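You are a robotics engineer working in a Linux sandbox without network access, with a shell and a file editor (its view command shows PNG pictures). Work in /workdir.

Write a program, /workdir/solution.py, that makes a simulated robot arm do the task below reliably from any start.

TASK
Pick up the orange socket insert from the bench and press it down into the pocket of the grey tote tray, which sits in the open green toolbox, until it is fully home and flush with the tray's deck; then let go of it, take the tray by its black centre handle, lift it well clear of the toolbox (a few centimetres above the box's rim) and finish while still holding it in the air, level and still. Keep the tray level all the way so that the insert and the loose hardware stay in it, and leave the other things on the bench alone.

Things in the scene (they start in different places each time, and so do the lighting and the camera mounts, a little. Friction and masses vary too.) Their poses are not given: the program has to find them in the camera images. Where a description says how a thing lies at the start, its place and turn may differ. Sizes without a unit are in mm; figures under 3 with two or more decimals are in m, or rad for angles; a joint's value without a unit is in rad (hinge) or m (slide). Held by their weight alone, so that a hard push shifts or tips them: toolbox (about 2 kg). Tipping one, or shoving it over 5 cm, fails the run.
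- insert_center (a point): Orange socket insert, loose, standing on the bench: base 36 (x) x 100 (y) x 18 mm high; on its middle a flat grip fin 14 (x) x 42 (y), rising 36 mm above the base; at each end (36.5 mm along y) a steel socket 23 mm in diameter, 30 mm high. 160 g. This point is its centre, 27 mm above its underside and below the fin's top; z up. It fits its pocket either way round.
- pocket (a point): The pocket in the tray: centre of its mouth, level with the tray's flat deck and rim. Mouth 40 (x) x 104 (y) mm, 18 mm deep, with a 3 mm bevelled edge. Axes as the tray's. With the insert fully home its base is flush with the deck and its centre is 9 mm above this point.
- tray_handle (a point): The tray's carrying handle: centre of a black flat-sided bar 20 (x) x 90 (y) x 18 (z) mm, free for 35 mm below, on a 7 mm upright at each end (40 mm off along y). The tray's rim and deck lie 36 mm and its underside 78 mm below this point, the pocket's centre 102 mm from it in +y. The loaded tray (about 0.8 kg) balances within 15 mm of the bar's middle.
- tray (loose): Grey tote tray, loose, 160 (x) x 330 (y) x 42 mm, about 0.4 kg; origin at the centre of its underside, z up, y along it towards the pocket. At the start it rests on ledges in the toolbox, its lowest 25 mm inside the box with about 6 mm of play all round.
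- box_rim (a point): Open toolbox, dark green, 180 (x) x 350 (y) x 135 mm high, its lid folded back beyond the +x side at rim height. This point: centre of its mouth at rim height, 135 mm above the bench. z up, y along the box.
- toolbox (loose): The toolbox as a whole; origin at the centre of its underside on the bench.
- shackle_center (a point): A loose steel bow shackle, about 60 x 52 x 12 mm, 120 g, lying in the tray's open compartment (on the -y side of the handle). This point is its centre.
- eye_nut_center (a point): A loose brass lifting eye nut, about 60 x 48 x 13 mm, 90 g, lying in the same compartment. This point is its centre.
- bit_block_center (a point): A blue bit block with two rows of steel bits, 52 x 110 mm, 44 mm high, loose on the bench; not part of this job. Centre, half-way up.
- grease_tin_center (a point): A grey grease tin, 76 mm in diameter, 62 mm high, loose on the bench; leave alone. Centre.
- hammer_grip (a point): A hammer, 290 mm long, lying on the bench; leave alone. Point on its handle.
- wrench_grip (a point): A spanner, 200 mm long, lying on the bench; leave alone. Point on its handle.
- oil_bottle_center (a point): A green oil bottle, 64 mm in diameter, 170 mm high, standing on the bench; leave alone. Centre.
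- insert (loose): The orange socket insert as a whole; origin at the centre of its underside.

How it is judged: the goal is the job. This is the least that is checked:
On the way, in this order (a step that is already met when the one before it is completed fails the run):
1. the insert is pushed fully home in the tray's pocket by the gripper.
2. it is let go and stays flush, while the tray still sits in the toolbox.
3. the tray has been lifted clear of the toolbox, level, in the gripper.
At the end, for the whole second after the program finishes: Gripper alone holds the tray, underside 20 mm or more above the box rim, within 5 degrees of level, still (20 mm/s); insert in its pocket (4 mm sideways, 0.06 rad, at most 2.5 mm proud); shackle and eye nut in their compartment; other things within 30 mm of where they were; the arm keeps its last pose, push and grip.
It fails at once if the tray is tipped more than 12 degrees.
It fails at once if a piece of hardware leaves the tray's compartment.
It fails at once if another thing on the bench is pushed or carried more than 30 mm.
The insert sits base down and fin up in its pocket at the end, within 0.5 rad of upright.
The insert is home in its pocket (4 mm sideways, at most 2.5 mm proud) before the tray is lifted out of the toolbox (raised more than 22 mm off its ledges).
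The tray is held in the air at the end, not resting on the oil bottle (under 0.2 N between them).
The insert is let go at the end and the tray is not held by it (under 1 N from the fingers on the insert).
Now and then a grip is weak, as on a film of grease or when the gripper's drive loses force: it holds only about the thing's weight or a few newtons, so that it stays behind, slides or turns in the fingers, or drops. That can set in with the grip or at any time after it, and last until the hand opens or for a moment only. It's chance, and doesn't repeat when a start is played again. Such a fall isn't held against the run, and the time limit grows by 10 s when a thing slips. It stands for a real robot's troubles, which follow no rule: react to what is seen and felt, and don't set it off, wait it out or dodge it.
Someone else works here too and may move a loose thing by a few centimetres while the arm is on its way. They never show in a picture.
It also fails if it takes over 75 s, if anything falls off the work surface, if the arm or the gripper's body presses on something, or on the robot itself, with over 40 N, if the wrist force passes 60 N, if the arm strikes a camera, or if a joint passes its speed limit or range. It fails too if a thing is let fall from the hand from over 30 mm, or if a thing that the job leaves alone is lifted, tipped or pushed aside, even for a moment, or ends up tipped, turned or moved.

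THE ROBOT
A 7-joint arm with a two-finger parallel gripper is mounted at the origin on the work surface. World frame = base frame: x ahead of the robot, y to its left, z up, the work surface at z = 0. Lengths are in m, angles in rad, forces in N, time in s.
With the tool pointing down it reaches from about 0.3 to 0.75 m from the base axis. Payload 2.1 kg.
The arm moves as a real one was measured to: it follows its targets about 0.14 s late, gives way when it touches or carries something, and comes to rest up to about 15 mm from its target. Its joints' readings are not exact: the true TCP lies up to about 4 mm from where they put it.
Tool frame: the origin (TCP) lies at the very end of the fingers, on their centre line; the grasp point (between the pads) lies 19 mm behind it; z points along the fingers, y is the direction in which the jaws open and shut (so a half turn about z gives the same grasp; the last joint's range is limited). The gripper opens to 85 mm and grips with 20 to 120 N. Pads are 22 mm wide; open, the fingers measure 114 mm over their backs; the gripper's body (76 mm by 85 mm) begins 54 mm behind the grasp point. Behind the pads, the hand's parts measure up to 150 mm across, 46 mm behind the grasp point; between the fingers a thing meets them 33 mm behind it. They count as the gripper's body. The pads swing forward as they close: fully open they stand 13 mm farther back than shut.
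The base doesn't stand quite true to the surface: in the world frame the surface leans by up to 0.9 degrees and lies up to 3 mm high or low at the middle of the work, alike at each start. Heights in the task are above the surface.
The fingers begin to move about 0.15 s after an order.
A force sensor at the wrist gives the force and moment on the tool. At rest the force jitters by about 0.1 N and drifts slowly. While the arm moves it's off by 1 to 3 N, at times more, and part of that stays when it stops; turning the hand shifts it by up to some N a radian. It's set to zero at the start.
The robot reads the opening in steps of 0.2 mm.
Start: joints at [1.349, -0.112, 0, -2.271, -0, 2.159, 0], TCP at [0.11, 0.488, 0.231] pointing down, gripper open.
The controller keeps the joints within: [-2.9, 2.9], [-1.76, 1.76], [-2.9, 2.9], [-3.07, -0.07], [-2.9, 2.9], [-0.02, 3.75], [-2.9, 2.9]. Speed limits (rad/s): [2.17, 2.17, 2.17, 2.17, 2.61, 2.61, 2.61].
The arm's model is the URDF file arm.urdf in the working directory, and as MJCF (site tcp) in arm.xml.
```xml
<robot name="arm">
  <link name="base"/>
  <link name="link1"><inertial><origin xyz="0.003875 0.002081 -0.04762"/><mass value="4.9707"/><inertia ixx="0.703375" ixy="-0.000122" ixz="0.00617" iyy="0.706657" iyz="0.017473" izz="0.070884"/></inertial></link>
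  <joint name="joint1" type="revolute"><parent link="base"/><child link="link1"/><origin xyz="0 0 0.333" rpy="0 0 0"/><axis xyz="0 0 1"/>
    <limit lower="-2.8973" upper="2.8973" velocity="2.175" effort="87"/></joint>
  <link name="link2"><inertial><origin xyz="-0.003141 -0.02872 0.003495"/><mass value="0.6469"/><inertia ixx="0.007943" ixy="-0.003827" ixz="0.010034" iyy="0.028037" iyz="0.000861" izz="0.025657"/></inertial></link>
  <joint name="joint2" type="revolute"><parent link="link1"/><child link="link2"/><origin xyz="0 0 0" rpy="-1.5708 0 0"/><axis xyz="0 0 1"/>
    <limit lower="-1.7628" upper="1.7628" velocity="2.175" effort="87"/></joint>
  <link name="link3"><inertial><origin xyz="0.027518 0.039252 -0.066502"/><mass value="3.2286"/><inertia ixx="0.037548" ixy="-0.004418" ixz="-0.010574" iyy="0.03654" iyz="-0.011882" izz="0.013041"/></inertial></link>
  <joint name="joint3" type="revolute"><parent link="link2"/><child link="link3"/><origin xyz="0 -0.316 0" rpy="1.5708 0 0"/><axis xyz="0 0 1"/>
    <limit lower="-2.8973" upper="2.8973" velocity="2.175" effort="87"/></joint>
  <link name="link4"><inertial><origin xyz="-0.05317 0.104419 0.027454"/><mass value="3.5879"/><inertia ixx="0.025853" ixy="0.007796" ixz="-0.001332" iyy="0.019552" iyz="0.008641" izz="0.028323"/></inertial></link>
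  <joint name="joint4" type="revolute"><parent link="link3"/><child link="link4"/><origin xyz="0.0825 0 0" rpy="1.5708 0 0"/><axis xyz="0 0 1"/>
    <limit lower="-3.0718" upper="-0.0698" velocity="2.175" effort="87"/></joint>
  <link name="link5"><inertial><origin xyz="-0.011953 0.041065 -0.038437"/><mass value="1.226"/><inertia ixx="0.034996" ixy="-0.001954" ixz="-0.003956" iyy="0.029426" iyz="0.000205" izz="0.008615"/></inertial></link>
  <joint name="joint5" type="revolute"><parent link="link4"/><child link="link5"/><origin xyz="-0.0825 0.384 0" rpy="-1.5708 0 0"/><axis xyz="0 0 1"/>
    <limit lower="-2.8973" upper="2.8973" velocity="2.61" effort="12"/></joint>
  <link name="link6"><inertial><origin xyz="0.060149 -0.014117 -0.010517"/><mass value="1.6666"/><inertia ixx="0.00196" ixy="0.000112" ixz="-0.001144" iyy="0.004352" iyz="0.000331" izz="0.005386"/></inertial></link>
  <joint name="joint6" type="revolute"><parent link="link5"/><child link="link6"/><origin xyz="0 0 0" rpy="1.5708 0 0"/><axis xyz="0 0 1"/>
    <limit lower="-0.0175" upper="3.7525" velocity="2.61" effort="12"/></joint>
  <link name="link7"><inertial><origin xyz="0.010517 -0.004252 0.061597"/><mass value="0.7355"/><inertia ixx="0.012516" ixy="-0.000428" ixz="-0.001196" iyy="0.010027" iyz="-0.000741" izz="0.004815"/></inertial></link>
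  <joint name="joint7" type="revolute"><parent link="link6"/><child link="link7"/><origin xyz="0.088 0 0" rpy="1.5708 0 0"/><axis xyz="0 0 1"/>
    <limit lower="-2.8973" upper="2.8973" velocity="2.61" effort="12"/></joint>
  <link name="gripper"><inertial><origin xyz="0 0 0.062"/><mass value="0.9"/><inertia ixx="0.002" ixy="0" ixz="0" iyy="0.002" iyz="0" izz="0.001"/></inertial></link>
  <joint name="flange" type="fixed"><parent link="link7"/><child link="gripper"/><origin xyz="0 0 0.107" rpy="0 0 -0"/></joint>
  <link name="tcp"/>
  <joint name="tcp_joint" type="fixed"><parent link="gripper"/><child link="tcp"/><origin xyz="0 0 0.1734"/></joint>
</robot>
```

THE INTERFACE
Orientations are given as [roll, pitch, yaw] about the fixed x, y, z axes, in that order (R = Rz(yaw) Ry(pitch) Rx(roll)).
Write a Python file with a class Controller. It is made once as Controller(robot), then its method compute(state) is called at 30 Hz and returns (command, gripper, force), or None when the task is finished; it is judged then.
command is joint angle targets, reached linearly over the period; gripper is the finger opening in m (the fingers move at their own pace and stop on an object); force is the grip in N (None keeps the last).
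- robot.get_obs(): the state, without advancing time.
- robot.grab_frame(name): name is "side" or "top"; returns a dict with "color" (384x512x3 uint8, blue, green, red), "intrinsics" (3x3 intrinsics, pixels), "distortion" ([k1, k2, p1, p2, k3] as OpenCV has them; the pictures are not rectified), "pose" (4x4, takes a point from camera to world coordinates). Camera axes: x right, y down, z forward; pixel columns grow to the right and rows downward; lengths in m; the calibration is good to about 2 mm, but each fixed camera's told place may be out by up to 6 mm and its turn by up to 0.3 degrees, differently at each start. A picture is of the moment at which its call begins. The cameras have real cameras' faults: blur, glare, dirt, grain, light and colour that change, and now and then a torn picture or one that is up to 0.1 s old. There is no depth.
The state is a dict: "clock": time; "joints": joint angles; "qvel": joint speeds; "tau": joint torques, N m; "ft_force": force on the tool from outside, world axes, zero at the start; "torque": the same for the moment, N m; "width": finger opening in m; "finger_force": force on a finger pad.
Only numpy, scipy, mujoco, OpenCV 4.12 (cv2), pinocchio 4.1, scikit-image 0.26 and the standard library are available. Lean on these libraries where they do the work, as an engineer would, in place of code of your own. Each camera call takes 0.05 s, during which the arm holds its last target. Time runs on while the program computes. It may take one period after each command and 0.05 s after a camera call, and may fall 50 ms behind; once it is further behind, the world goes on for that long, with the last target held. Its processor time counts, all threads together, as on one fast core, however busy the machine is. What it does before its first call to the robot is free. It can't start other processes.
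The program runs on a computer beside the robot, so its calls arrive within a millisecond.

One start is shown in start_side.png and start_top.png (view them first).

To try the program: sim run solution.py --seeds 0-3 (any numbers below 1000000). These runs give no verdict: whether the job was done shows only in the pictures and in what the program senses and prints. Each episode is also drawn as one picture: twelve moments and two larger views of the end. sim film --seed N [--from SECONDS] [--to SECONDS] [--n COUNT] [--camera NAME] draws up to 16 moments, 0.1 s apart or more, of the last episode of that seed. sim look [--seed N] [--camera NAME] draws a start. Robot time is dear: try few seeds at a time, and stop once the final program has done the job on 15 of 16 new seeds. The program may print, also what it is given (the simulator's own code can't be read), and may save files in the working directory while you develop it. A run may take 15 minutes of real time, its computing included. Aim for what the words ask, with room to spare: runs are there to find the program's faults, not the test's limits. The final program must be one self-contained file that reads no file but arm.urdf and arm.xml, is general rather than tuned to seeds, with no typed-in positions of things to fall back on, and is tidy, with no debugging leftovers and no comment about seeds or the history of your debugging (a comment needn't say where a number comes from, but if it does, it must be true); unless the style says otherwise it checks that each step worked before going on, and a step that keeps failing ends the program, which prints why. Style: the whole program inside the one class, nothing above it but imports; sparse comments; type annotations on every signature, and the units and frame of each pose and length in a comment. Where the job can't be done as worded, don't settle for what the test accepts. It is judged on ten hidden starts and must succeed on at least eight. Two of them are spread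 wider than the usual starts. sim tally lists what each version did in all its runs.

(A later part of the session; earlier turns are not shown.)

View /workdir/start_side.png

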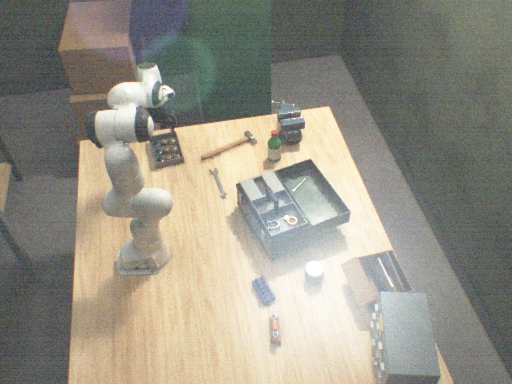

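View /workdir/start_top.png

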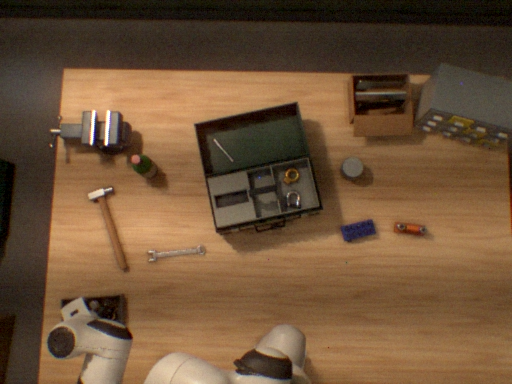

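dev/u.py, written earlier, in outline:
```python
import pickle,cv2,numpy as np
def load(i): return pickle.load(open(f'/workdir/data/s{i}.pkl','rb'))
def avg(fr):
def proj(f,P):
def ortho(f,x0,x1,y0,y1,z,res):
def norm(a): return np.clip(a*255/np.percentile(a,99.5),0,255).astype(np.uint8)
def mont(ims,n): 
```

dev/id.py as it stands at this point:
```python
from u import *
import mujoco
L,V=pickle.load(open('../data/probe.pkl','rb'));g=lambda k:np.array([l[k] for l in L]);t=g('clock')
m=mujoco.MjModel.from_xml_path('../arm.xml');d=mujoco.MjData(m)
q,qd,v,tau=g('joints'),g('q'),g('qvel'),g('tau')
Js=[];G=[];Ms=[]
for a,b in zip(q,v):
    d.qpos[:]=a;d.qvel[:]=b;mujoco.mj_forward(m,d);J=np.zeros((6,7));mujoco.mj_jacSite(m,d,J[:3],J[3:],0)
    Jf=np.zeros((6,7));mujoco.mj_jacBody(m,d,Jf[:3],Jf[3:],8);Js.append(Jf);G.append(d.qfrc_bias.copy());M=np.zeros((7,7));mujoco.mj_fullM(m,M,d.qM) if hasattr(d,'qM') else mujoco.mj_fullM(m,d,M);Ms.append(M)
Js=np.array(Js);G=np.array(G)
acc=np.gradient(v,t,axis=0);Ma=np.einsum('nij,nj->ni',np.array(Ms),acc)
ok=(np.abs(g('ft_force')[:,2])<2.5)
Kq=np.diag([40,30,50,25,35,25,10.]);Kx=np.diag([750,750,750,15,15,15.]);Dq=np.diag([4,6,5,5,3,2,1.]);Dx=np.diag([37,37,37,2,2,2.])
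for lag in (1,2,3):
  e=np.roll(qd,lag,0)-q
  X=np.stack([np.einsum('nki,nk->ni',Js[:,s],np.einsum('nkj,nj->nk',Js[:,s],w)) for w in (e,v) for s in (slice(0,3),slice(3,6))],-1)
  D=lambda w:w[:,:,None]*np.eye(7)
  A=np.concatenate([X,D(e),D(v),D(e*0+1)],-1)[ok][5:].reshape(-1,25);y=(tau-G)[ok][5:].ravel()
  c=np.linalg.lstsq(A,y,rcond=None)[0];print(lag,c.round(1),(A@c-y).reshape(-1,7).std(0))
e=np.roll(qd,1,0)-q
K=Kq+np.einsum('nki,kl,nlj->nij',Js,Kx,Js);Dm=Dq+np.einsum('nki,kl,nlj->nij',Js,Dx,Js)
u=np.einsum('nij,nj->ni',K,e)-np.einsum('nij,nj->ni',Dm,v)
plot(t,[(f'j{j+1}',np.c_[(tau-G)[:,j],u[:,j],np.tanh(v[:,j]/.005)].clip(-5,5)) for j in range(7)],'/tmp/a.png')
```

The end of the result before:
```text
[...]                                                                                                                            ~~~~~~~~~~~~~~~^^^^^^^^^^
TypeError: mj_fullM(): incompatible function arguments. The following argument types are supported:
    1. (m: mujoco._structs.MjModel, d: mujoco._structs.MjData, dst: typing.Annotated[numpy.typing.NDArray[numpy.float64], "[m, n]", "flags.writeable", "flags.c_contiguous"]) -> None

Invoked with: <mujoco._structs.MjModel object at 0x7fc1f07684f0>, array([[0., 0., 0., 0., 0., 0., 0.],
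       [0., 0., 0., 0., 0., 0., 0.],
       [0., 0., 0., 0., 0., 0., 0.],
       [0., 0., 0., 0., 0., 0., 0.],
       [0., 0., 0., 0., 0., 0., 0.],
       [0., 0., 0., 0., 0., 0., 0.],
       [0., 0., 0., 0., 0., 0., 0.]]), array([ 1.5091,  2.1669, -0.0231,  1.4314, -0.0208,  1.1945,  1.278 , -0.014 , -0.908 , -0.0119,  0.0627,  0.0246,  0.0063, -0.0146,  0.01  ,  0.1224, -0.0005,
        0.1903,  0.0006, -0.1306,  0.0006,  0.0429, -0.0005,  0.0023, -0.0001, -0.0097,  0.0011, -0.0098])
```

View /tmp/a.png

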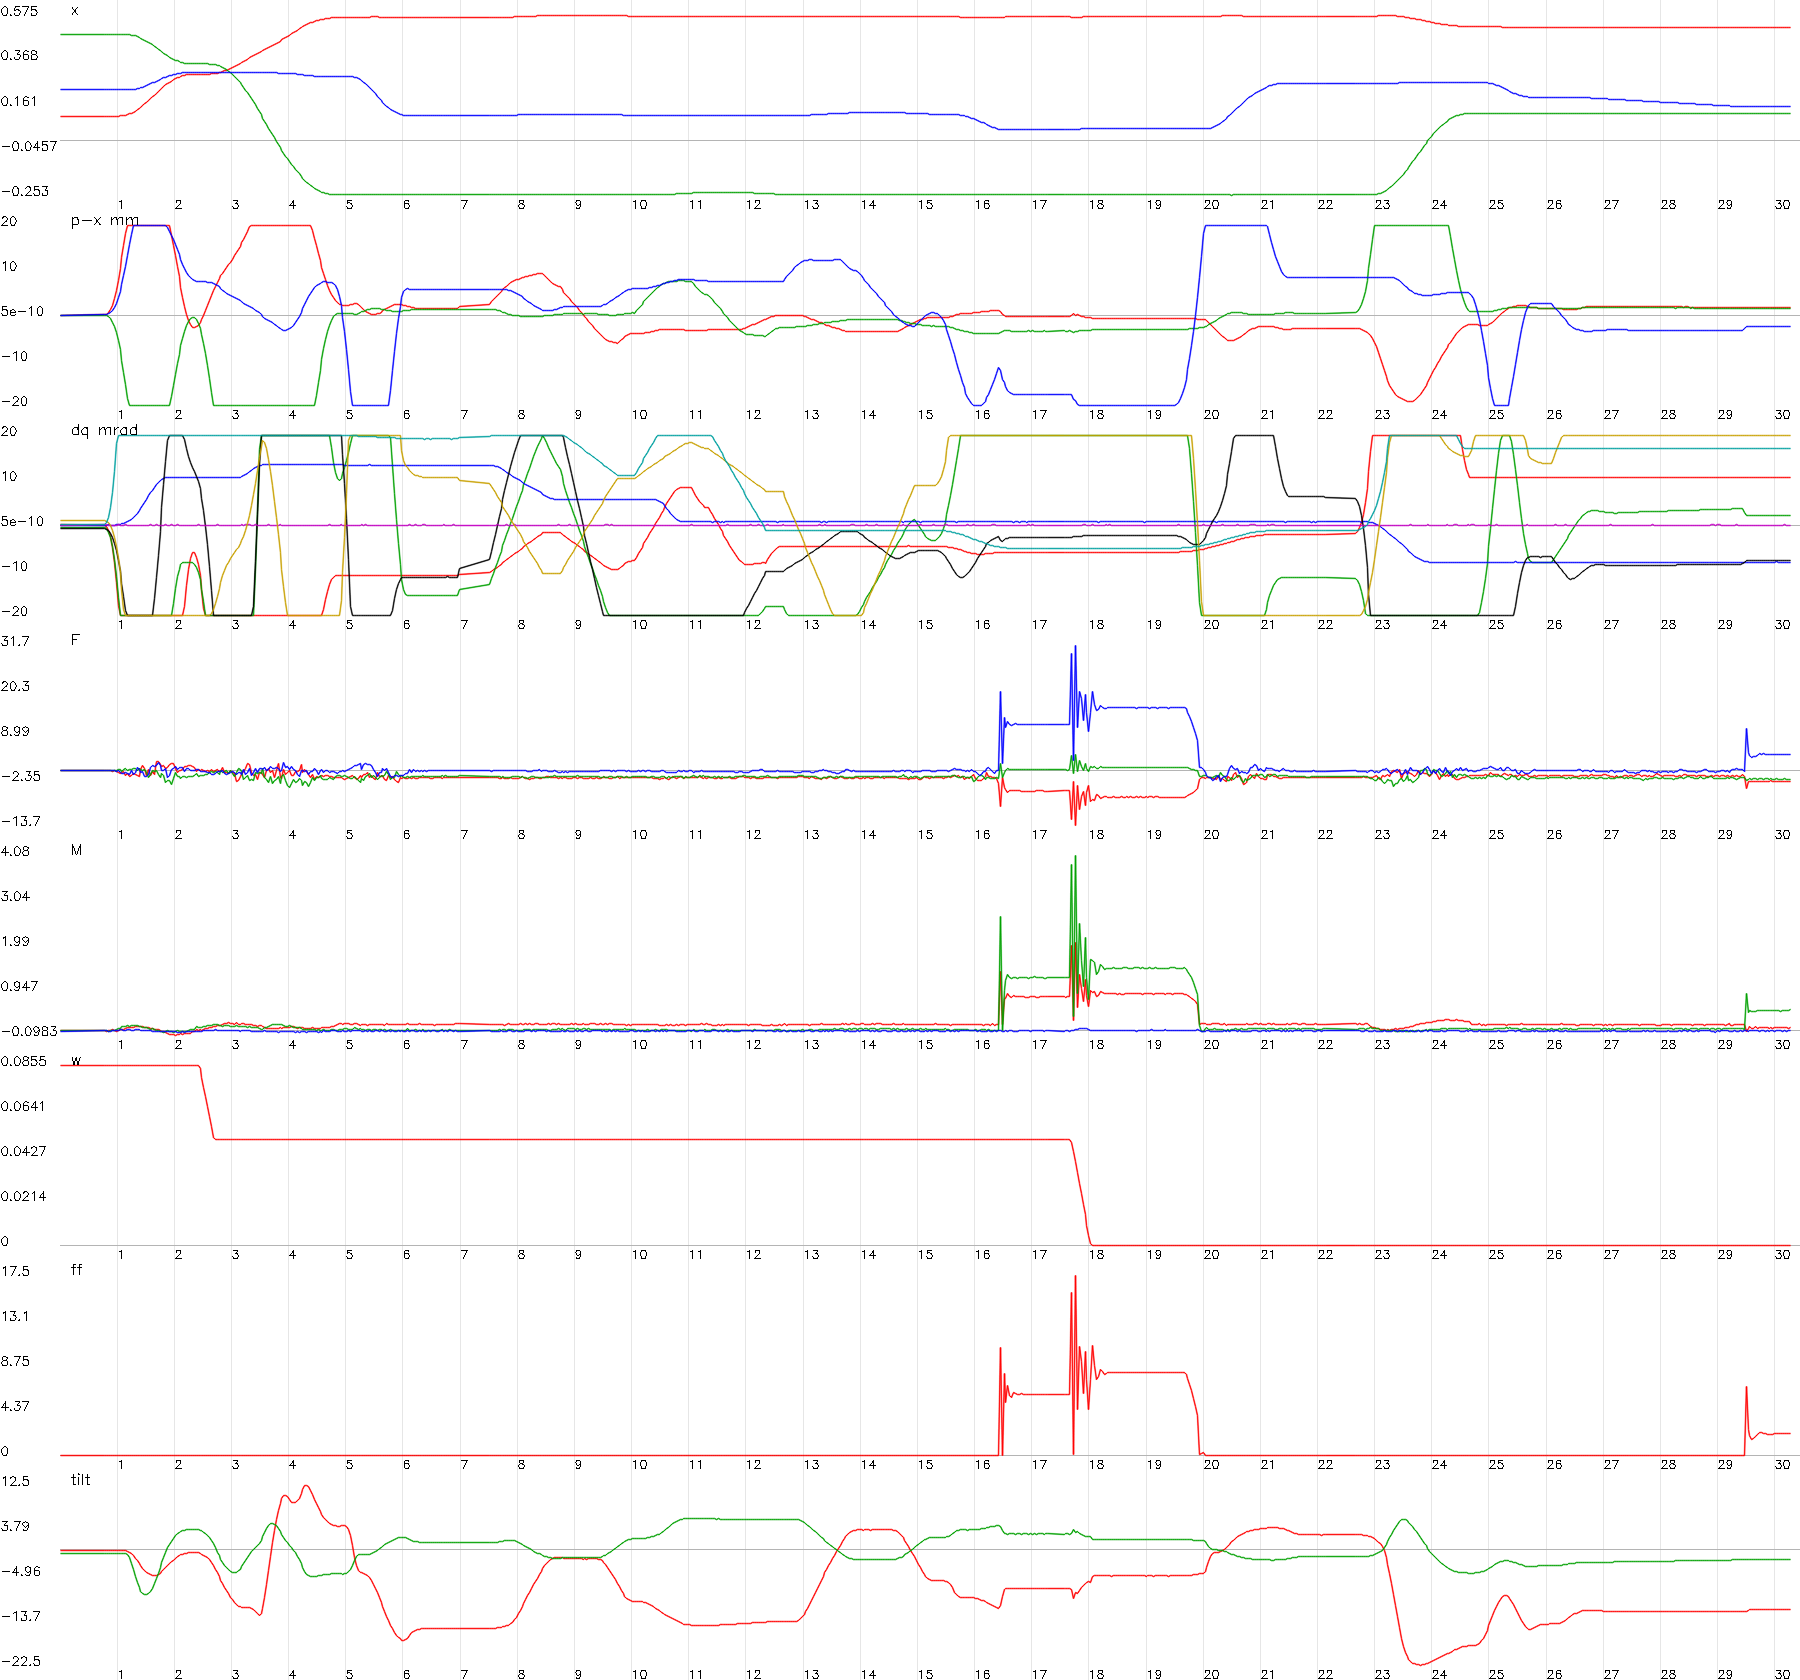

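```bash
cd /workdir/dev; sed -i "s/mujoco.mj_fullM(m,M,d.qM) if hasattr(d,'qM') else //" id.py; cat >> id.py <<'E'
for lag in (1,2):
  e=np.roll(qd,lag,0)-q
  u=np.einsum('nij,nj->ni',K,e)
  for j in range(7):
    mv=ok&(np.abs(v[:,j])>.01)
    if mv.sum()<10: continue
    A=np.c_[np.einsum('nij,nj->ni',Dm,v)[:,j],v[:,j],np.sign(v[:,j]),Ma[:,j],t*0+1][mv];c=np.linalg.lstsq(A,u[mv,j],rcond=None)[0]
    print(lag,j+1,c.round(2),(A@c-u[mv,j]).std().round(2),u[mv,j].std().round(2))
E
python id.py
```

```text
1 [351.9  11.  -38.   -1.9  34.7  31.4  56.2  23.1 116.   24.7  12.9  -5.3  -6.5   7.2  -5.4   9.1  -2.7  -1.4  -0.3   0.1  -0.2   0.2   0.    0.1  -0.1] [0.1089 0.1334 0.1271 0.1026 0.0351 0.0484 0.0274]
2 [431.2  20.9 -34.7  -2.6  39.2  29.5  56.7  26.6 626.3  23.2   6.2  -4.6  -6.2  15.3  -5.5   7.3  -1.8  -0.2  -0.1   0.3  -0.1   0.1  -0.   -0.   -0.1] [0.1688 0.1575 0.1748 0.1223 0.0427 0.0457 0.0397]
3 [470.5  23.4 -23.8  -2.1  39.4  30.7  56.9  25.4 721.7  23.1   2.9  -3.1  -6.1  31.6  -4.5   7.2  -1.    0.4  -0.1   0.5  -0.1   0.   -0.   -0.   -0.1] [0.3414 0.3562 0.2883 0.2787 0.0554 0.0802 0.0766]
1 1 [ 2.1  -3.55  1.48  1.77  0.62] 0.5 14.93
1 2 [ 2.39 -8.23  2.45  1.59 -2.43] 1.22 8.01
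1 3 [  2.07 -34.03   0.75   2.35   0.96] 0.16 15.14
1 4 [ 2.36 -5.51  1.47  2.    1.3 ] 0.44 5.56
1 6 [ 3.19 -2.28  0.38  2.7   0.15] 0.15 0.79
1 7 [1.14 0.02 0.24 2.91 0.24] 0.01 1.8
2 1 [ 1.57 -2.78  1.29  1.17  0.46] 0.44 11.23
2 2 [ 1.79 -4.89  2.31  1.25 -2.41] 1.1 6.64
2 3 [  1.5  -18.17   0.78   1.63   0.74] 0.09 11.2
2 4 [ 1.78 -3.34  1.4   1.36  1.25] 0.46 4.52
2 6 [ 2.54 -1.84  0.38  1.96  0.15] 0.15 0.66
2 7 [ 0.89  0.04  0.23 -0.25  0.23] 0.01 1.4
```

```bash
cd /workdir/dev; sed -i "s/750,750,750/400,400,400/; s/^for lag in (1,2,3)/for lag in (1,1.2,1.4,1.6)/; s/^for lag in (1,2):/for lag in (1.3,):/; s/e=np.roll(qd,lag,0)-q/e=np.roll(qd,1,0)*(2-lag)+np.roll(qd,2,0)*(lag-1)-q/" id.py; python id.py
```

View /tmp/a.png

```text
1 [351.9  11.  -38.   -1.9  34.7  31.4  56.2  23.1 116.   24.7  12.9  -5.3  -6.5   7.2  -5.4   9.1  -2.7  -1.4  -0.3   0.1  -0.2   0.2   0.    0.1  -0.1] [0.1089 0.1334 0.1271 0.1026 0.0351 0.0484 0.0274]
1.2 [367.   12.9 -37.6  -2.1  35.6  31.2  56.3  24.  213.4  24.5  11.7  -5.2  -6.5   7.9  -5.5   8.6  -2.5  -1.1  -0.2   0.1  -0.2   0.2   0.    0.1  -0.1] [0.106  0.1116 0.1302 0.0854 0.0313 0.0366 0.0255]
1.4 [382.8  14.9 -37.2  -2.2  36.6  30.9  56.4  24.8 317.3  24.2  10.4  -5.1  -6.4   8.9  -5.6   8.1  -2.3  -0.9  -0.2   0.2  -0.2   0.2   0.    0.   -0.1] [0.1088 0.0999 0.1354 0.0755 0.03   0.0286 0.0257]
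1.6 [399.1  17.  -36.6  -2.4  37.5  30.4  56.5  25.6 424.4  23.9   9.   -5.   -6.4  10.4  -5.6   7.7  -2.1  -0.6  -0.2   0.2  -0.1   0.1  -0.    0.   -0.1] [0.1195 0.1043 0.1439 0.0783 0.032  0.0283 0.0283]
1.3 1 [ 1.1   0.93  0.85  0.95 -0.02] 0.25 9.1
1.3 2 [ 1.07  0.04  1.47  0.91 -1.52] 0.68 4.59
1.3 3 [ 1.04 -8.57  0.67  1.14  0.07] 0.07 7.97
1.3 4 [1.07 0.25 0.91 1.02 0.71] 0.19 3.19
1.3 6 [1.06 0.34 0.51 0.54 0.1 ] 0.04 0.69
1.3 7 [1.07 0.02 0.23 1.96 0.23] 0.01 1.68
```

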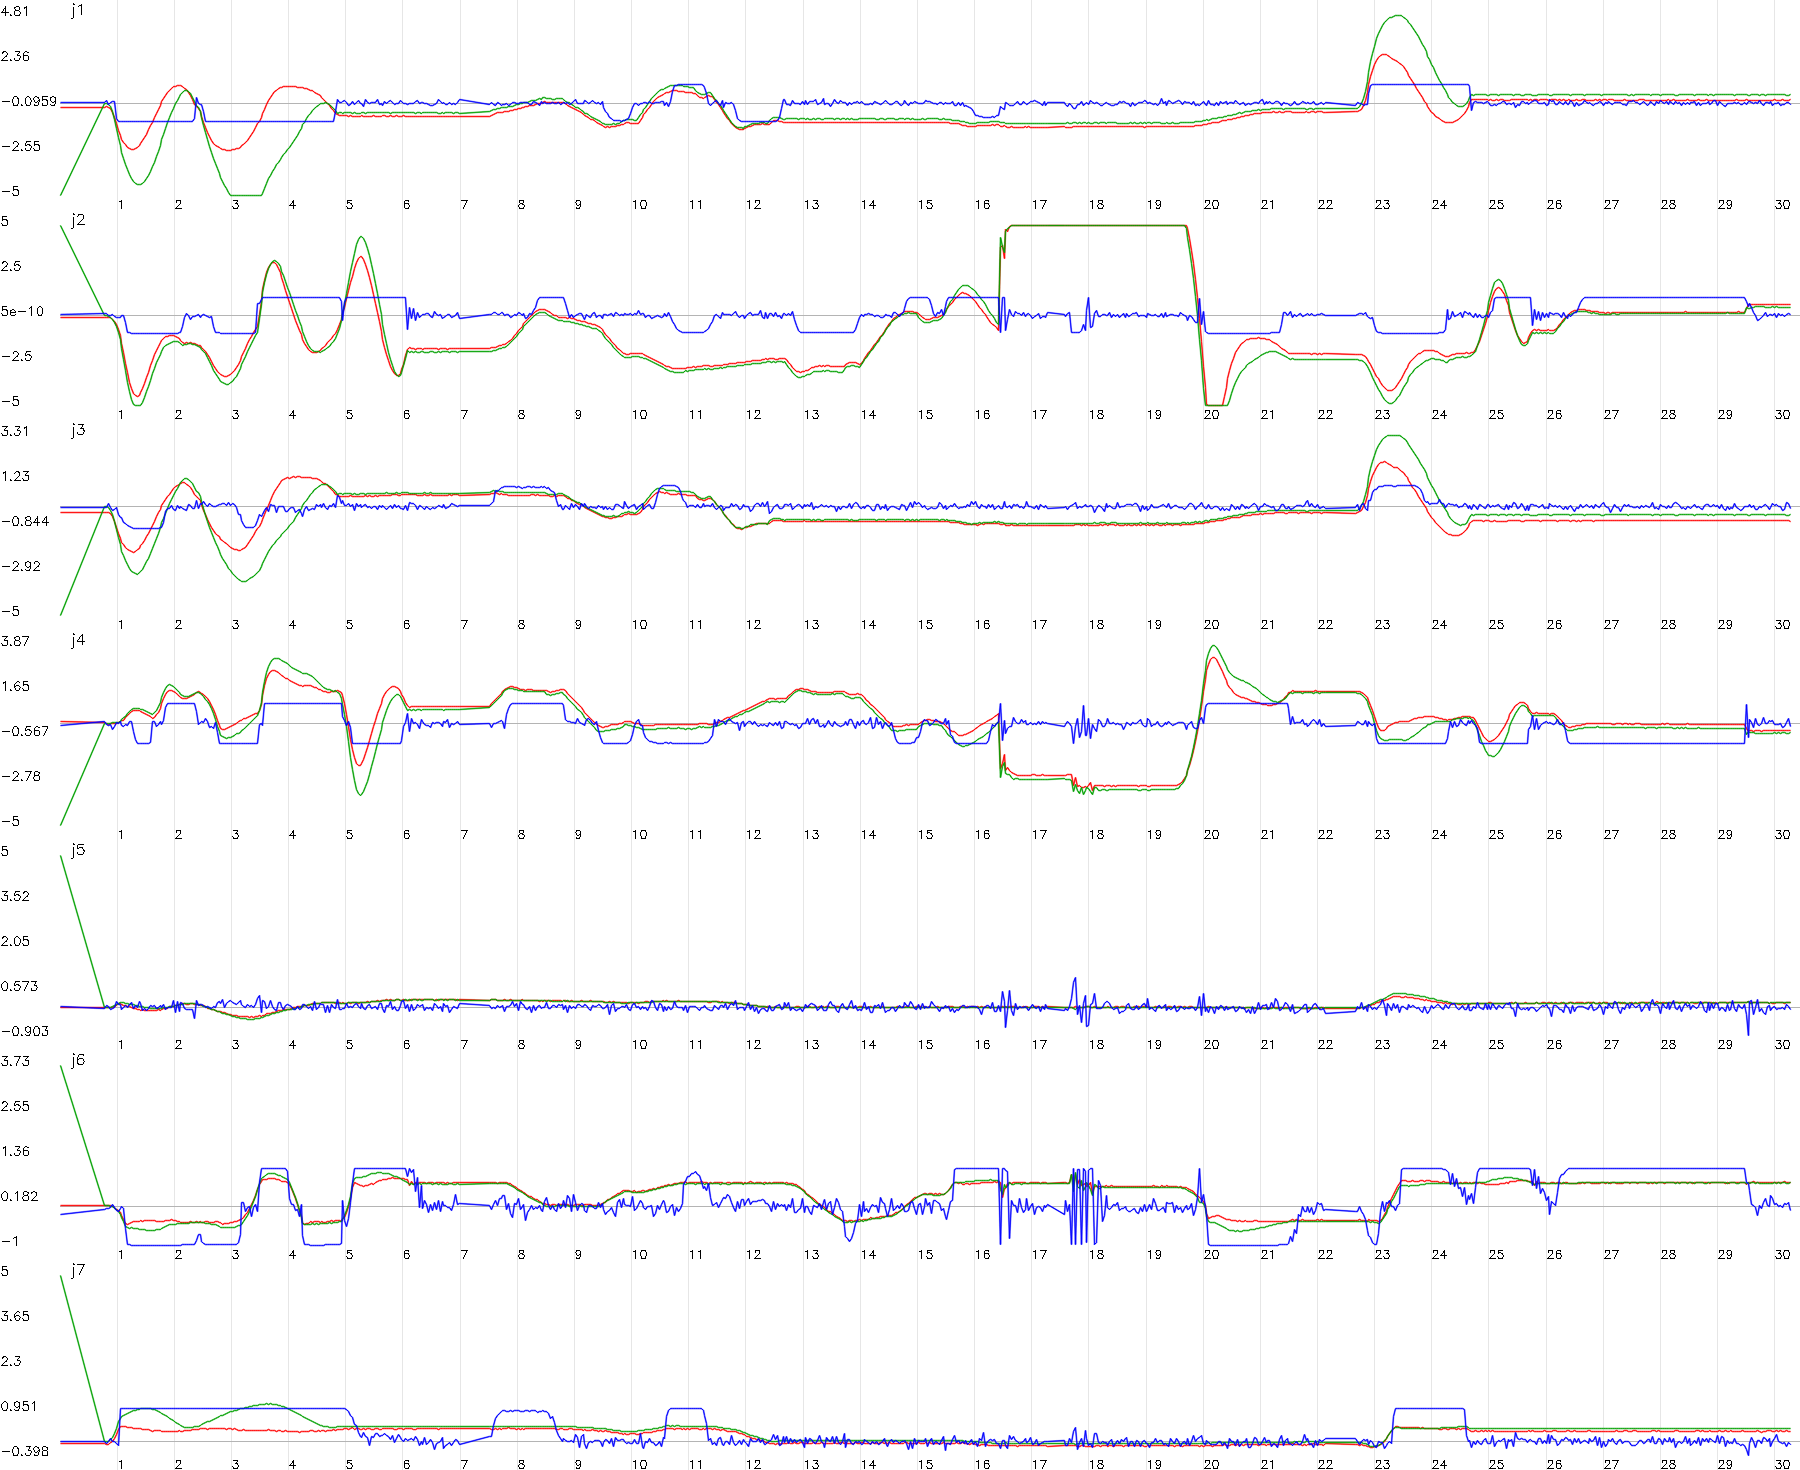

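```bash
cd /workdir/dev; cat > sur.py <<'E'
from u import *
import mujoco
from scipy.spatial.transform import Rotation
Kq=np.diag([40,30,50,25,35,25,10.]);Kx=np.diag([400,400,400,15,15,15.]);Dq=np.diag([4,6,5,5,3,2,1.]);Dx=np.diag([37,37,37,2,2,2.])
FR=np.array([.85,1.45,.7,.9,.6,.5,.25])
m=mujoco.MjModel.from_xml_path('../arm.xml');d=mujoco.MjData(m)
def fk(q):
    d.qpos[:]=q;mujoco.mj_kinematics(m,d);mujoco.mj_comPos(m,d);return d.site_xpos[0].copy(),d.site_xmat[0].reshape(3,3).copy()
def ik(p,q):
    R=Rotation.from_euler('xyz',[np.pi,0,p[3]]).as_matrix();q=q.copy()
    for _ in range(4):
        x,r=fk(q);J=np.zeros((6,7));mujoco.mj_jacSite(m,d,J[:3],J[3:],0);J[:,2]=0
        q+=np.linalg.lstsq(J,np.r_[p[:3]-x,Rotation.from_matrix(R@r.T).as_rotvec()],rcond=None)[0]
    return q
def run(kp,ki,ff,e0,fs=1,delay=5,pl=False):
    M=mujoco.MjModel.from_xml_path('../arm.xml');M.dof_frictionloss[:]=FR*fs;M.dof_solimp[:,:2]=.9999;M.dof_solref[:,0]=.004;M.opt.timestep=1/600;M.opt.gravity[:]=0;D=mujoco.MjData(M)
    p=np.array([.5,.1,.3,-1.5]);q=ik(p,np.array([.2,0,0,-2.2,0,2.2,1.7]));D.qpos[:]=q
    P=[];ends=[]
    for g,T,h,lin in (([.55,-.3,.25,-1.9],1.6,.5,0),([.55,-.3,.1,-1.9],1,.5,0),([.57,-.29,.1,-1.8],.6,.5,0),([.57,-.29,.03,-1.8],1,.5,0),([.57,-.29,.22,-1.8],1.2,.2,0),([.6,.2,.22,-1.5],1.8,.5,0),([.603,.198,.22,-1.5],.3,.5,0),([.603,.198,.19,-1.5],1.5,.3,1)):
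        g=np.array(g);n=int(T*30)
        for i in range(1,n+1):u=i/n;P.append(p+(g-p)*(u if lin else u**3*(10-15*u+6*u*u)))
        p=g;P+=[g]*int(h*30);ends.append(len(P)-1)
    hist=[q]*3;bias=np.zeros(7);last=q;buf=[q]*delay;E=[];rng=np.random.default_rng(0)
    for k,p in enumerate(P):
        qm=D.qpos+rng.normal(0,5e-5,7);r=ik(p,hist[-1]);v=(r-hist[-1])*30;a=(r-2*hist[-1]+hist[-2])*900
        e=(hist[-1]+hist[-2])/2-qm;hist.append(r)
        x,R=fk(qm);J=np.zeros((6,7));mujoco.mj_jacBody(m,d,J[:3],J[3:],8);K=Kq+J.T@Kx@J;Dm=Dq+J.T@Dx@J
        mujoco.mj_forward(m,d);Ma=np.zeros(7);mujoco.mj_mulM(m,d,Ma,a)
        bias+=ki/30*e
        c=r+bias+kp*e+np.linalg.solve(K,Dm@v+Ma+ff*FR*np.tanh(v/.01+e/e0))
        E.append(np.r_[(P[max(k-1,0)][:3]+P[max(k-2,0)][:3])/2-x,R[:2,2]]*1e3)
        for i in range(20):
            buf.append(last+(c-last)*(i+1)/20);cc=buf.pop(0);mujoco.mj_step1(M,D);mujoco.mj_jacBody(M,D,J[:3],J[3:],8)
            D.qfrc_applied[:]=(Kq+J.T@Kx@J)@(cc-D.qpos)-(Dq+J.T@Dx@J)@D.qvel+D.qfrc_bias+J[2]*-2.5;mujoco.mj_step2(M,D)
        last=c
    E=np.array(E)
    if pl:plot(np.arange(len(E))/30,[('pos',E[:,:3]),('tilt',E[:,3:])],'/tmp/a.png',H=350)
    return np.linalg.norm(E[ends,:3],axis=1).round(1),np.abs(E[20:,:3]).max().round(1),np.abs(E[ends,3:]).max().round(1)
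if __name__=='__main__':
  for a in ((0,2,0,1),(.5,3,.7,.003),(0,2,.7,.002),(.5,2,.7,.002),(.5,2,.8,.001),(1,3,.7,.002),(.3,3,.6,.002),(.5,4,.7,.002)):
    for fs,dl in ((1,6),(.7,12),(1.3,6)): print(a,fs,*run(*a,fs,dl))
E
OMP_NUM_THREADS=1 python sur.py; python -c "
from u import *
L,V=pickle.load(open('../data/probe.pkl','rb'))
cv2.imwrite('/tmp/b.png',mont([cv2.resize(norm(avg(V[k])['color'][110:300,220:410]),None,fx=3,fy=3,interpolation=cv2.INTER_CUBIC) for k in ('t1','s1','s2','t3','s3','s4')],3))"
```

View /tmp/b.png

```text
(0, 2, 0, 1) 1 [0.3 2.3 1.2 1.2 2.3 0.3 2.6 0.4] 9.2 7.6
(0, 2, 0, 1) 0.7 [1.3 2.  0.9 1.4 1.1 0.3 1.4 0.3] 7.3 3.2
(0, 2, 0, 1) 1.3 [0.3 3.  2.7 1.4 2.2 0.2 2.8 1.7] 12.0 12.0
(0.5, 3, 0.7, 0.003) 1 [0.8 0.9 0.7 0.6 1.8 0.8 0.8 0.4] 3.6 1.1
(0.5, 3, 0.7, 0.003) 0.7 [1.  0.3 0.8 0.6 1.1 0.9 0.9 0.5] 3.0 0.7
(0.5, 3, 0.7, 0.003) 1.3 [0.7 0.8 0.1 1.5 1.7 0.8 1.1 0.6] 6.3 2.1
(0, 2, 0.7, 0.002) 1 [0.9 0.7 0.9 0.8 2.3 0.7 1.1 0.6] 4.3 1.8
(0, 2, 0.7, 0.002) 0.7 [0.8 1.3 0.5 0.5 0.6 0.7 0.5 0.5] 4.2 1.4
(0, 2, 0.7, 0.002) 1.3 [0.8 1.4 1.3 0.7 2.6 0.7 1.5 0.7] 4.9 2.7
(0.5, 2, 0.7, 0.002) 1 [0.9 0.6 0.2 0.6 1.9 1.1 0.8 0.4] 3.3 1.4
(0.5, 2, 0.7, 0.002) 0.7 [0.7 0.6 0.6 0.5 0.8 0.6 0.3 0.5] 3.0 0.9
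(0.5, 2, 0.7, 0.002) 1.3 [0.9 0.6 0.6 1.2 2.3 1.1 1.  0.4] 5.6 2.7
(0.5, 2, 0.8, 0.001) 1 [0.7 0.5 0.1 0.9 1.7 0.8 0.3 0.3] 3.3 0.9
(0.5, 2, 0.8, 0.001) 0.7 [0.5 0.3 0.5 0.5 1.  0.5 0.4 0.5] 3.0 1.6
(0.5, 2, 0.8, 0.001) 1.3 [0.7 0.6 0.4 1.3 2.2 0.9 0.7 0.4] 4.9 2.1
(1, 3, 0.7, 0.002) 1 [0.7 0.8 0.4 0.7 1.4 0.6 0.7 0.4] 3.4 1.0
(1, 3, 0.7, 0.002) 0.7 [0.4 0.6 0.6 0.5 0.4 0.6 0.7 0.5] 2.8 0.6
(1, 3, 0.7, 0.002) 1.3 [0.7 0.8 0.4 0.8 1.4 0.7 0.6 0.1] 5.2 1.7
(0.3, 3, 0.6, 0.002) 1 [0.6 0.4 0.4 0.8 2.4 0.4 0.9 0.6] 4.0 1.5
(0.3, 3, 0.6, 0.002) 0.7 [0.9 0.4 0.6 0.4 1.3 0.6 0.7 0.6] 3.6 0.8
(0.3, 3, 0.6, 0.002) 1.3 [0.5 0.4 0.4 1.4 2.6 0.4 0.9 0.5] 6.7 2.1
(0.5, 4, 0.7, 0.002) 1 [0.5 0.6 0.8 0.7 1.  0.5 0.6 0.4] 3.8 0.7
(0.5, 4, 0.7, 0.002) 0.7 [0.6 0.2 0.9 0.9 1.  0.6 0.7 0.4] 3.4 0.9
(0.5, 4, 0.7, 0.002) 1.3 [0.5 0.4 0.7 0.6 0.9 0.5 0.7 0.4] 5.8 1.2
```

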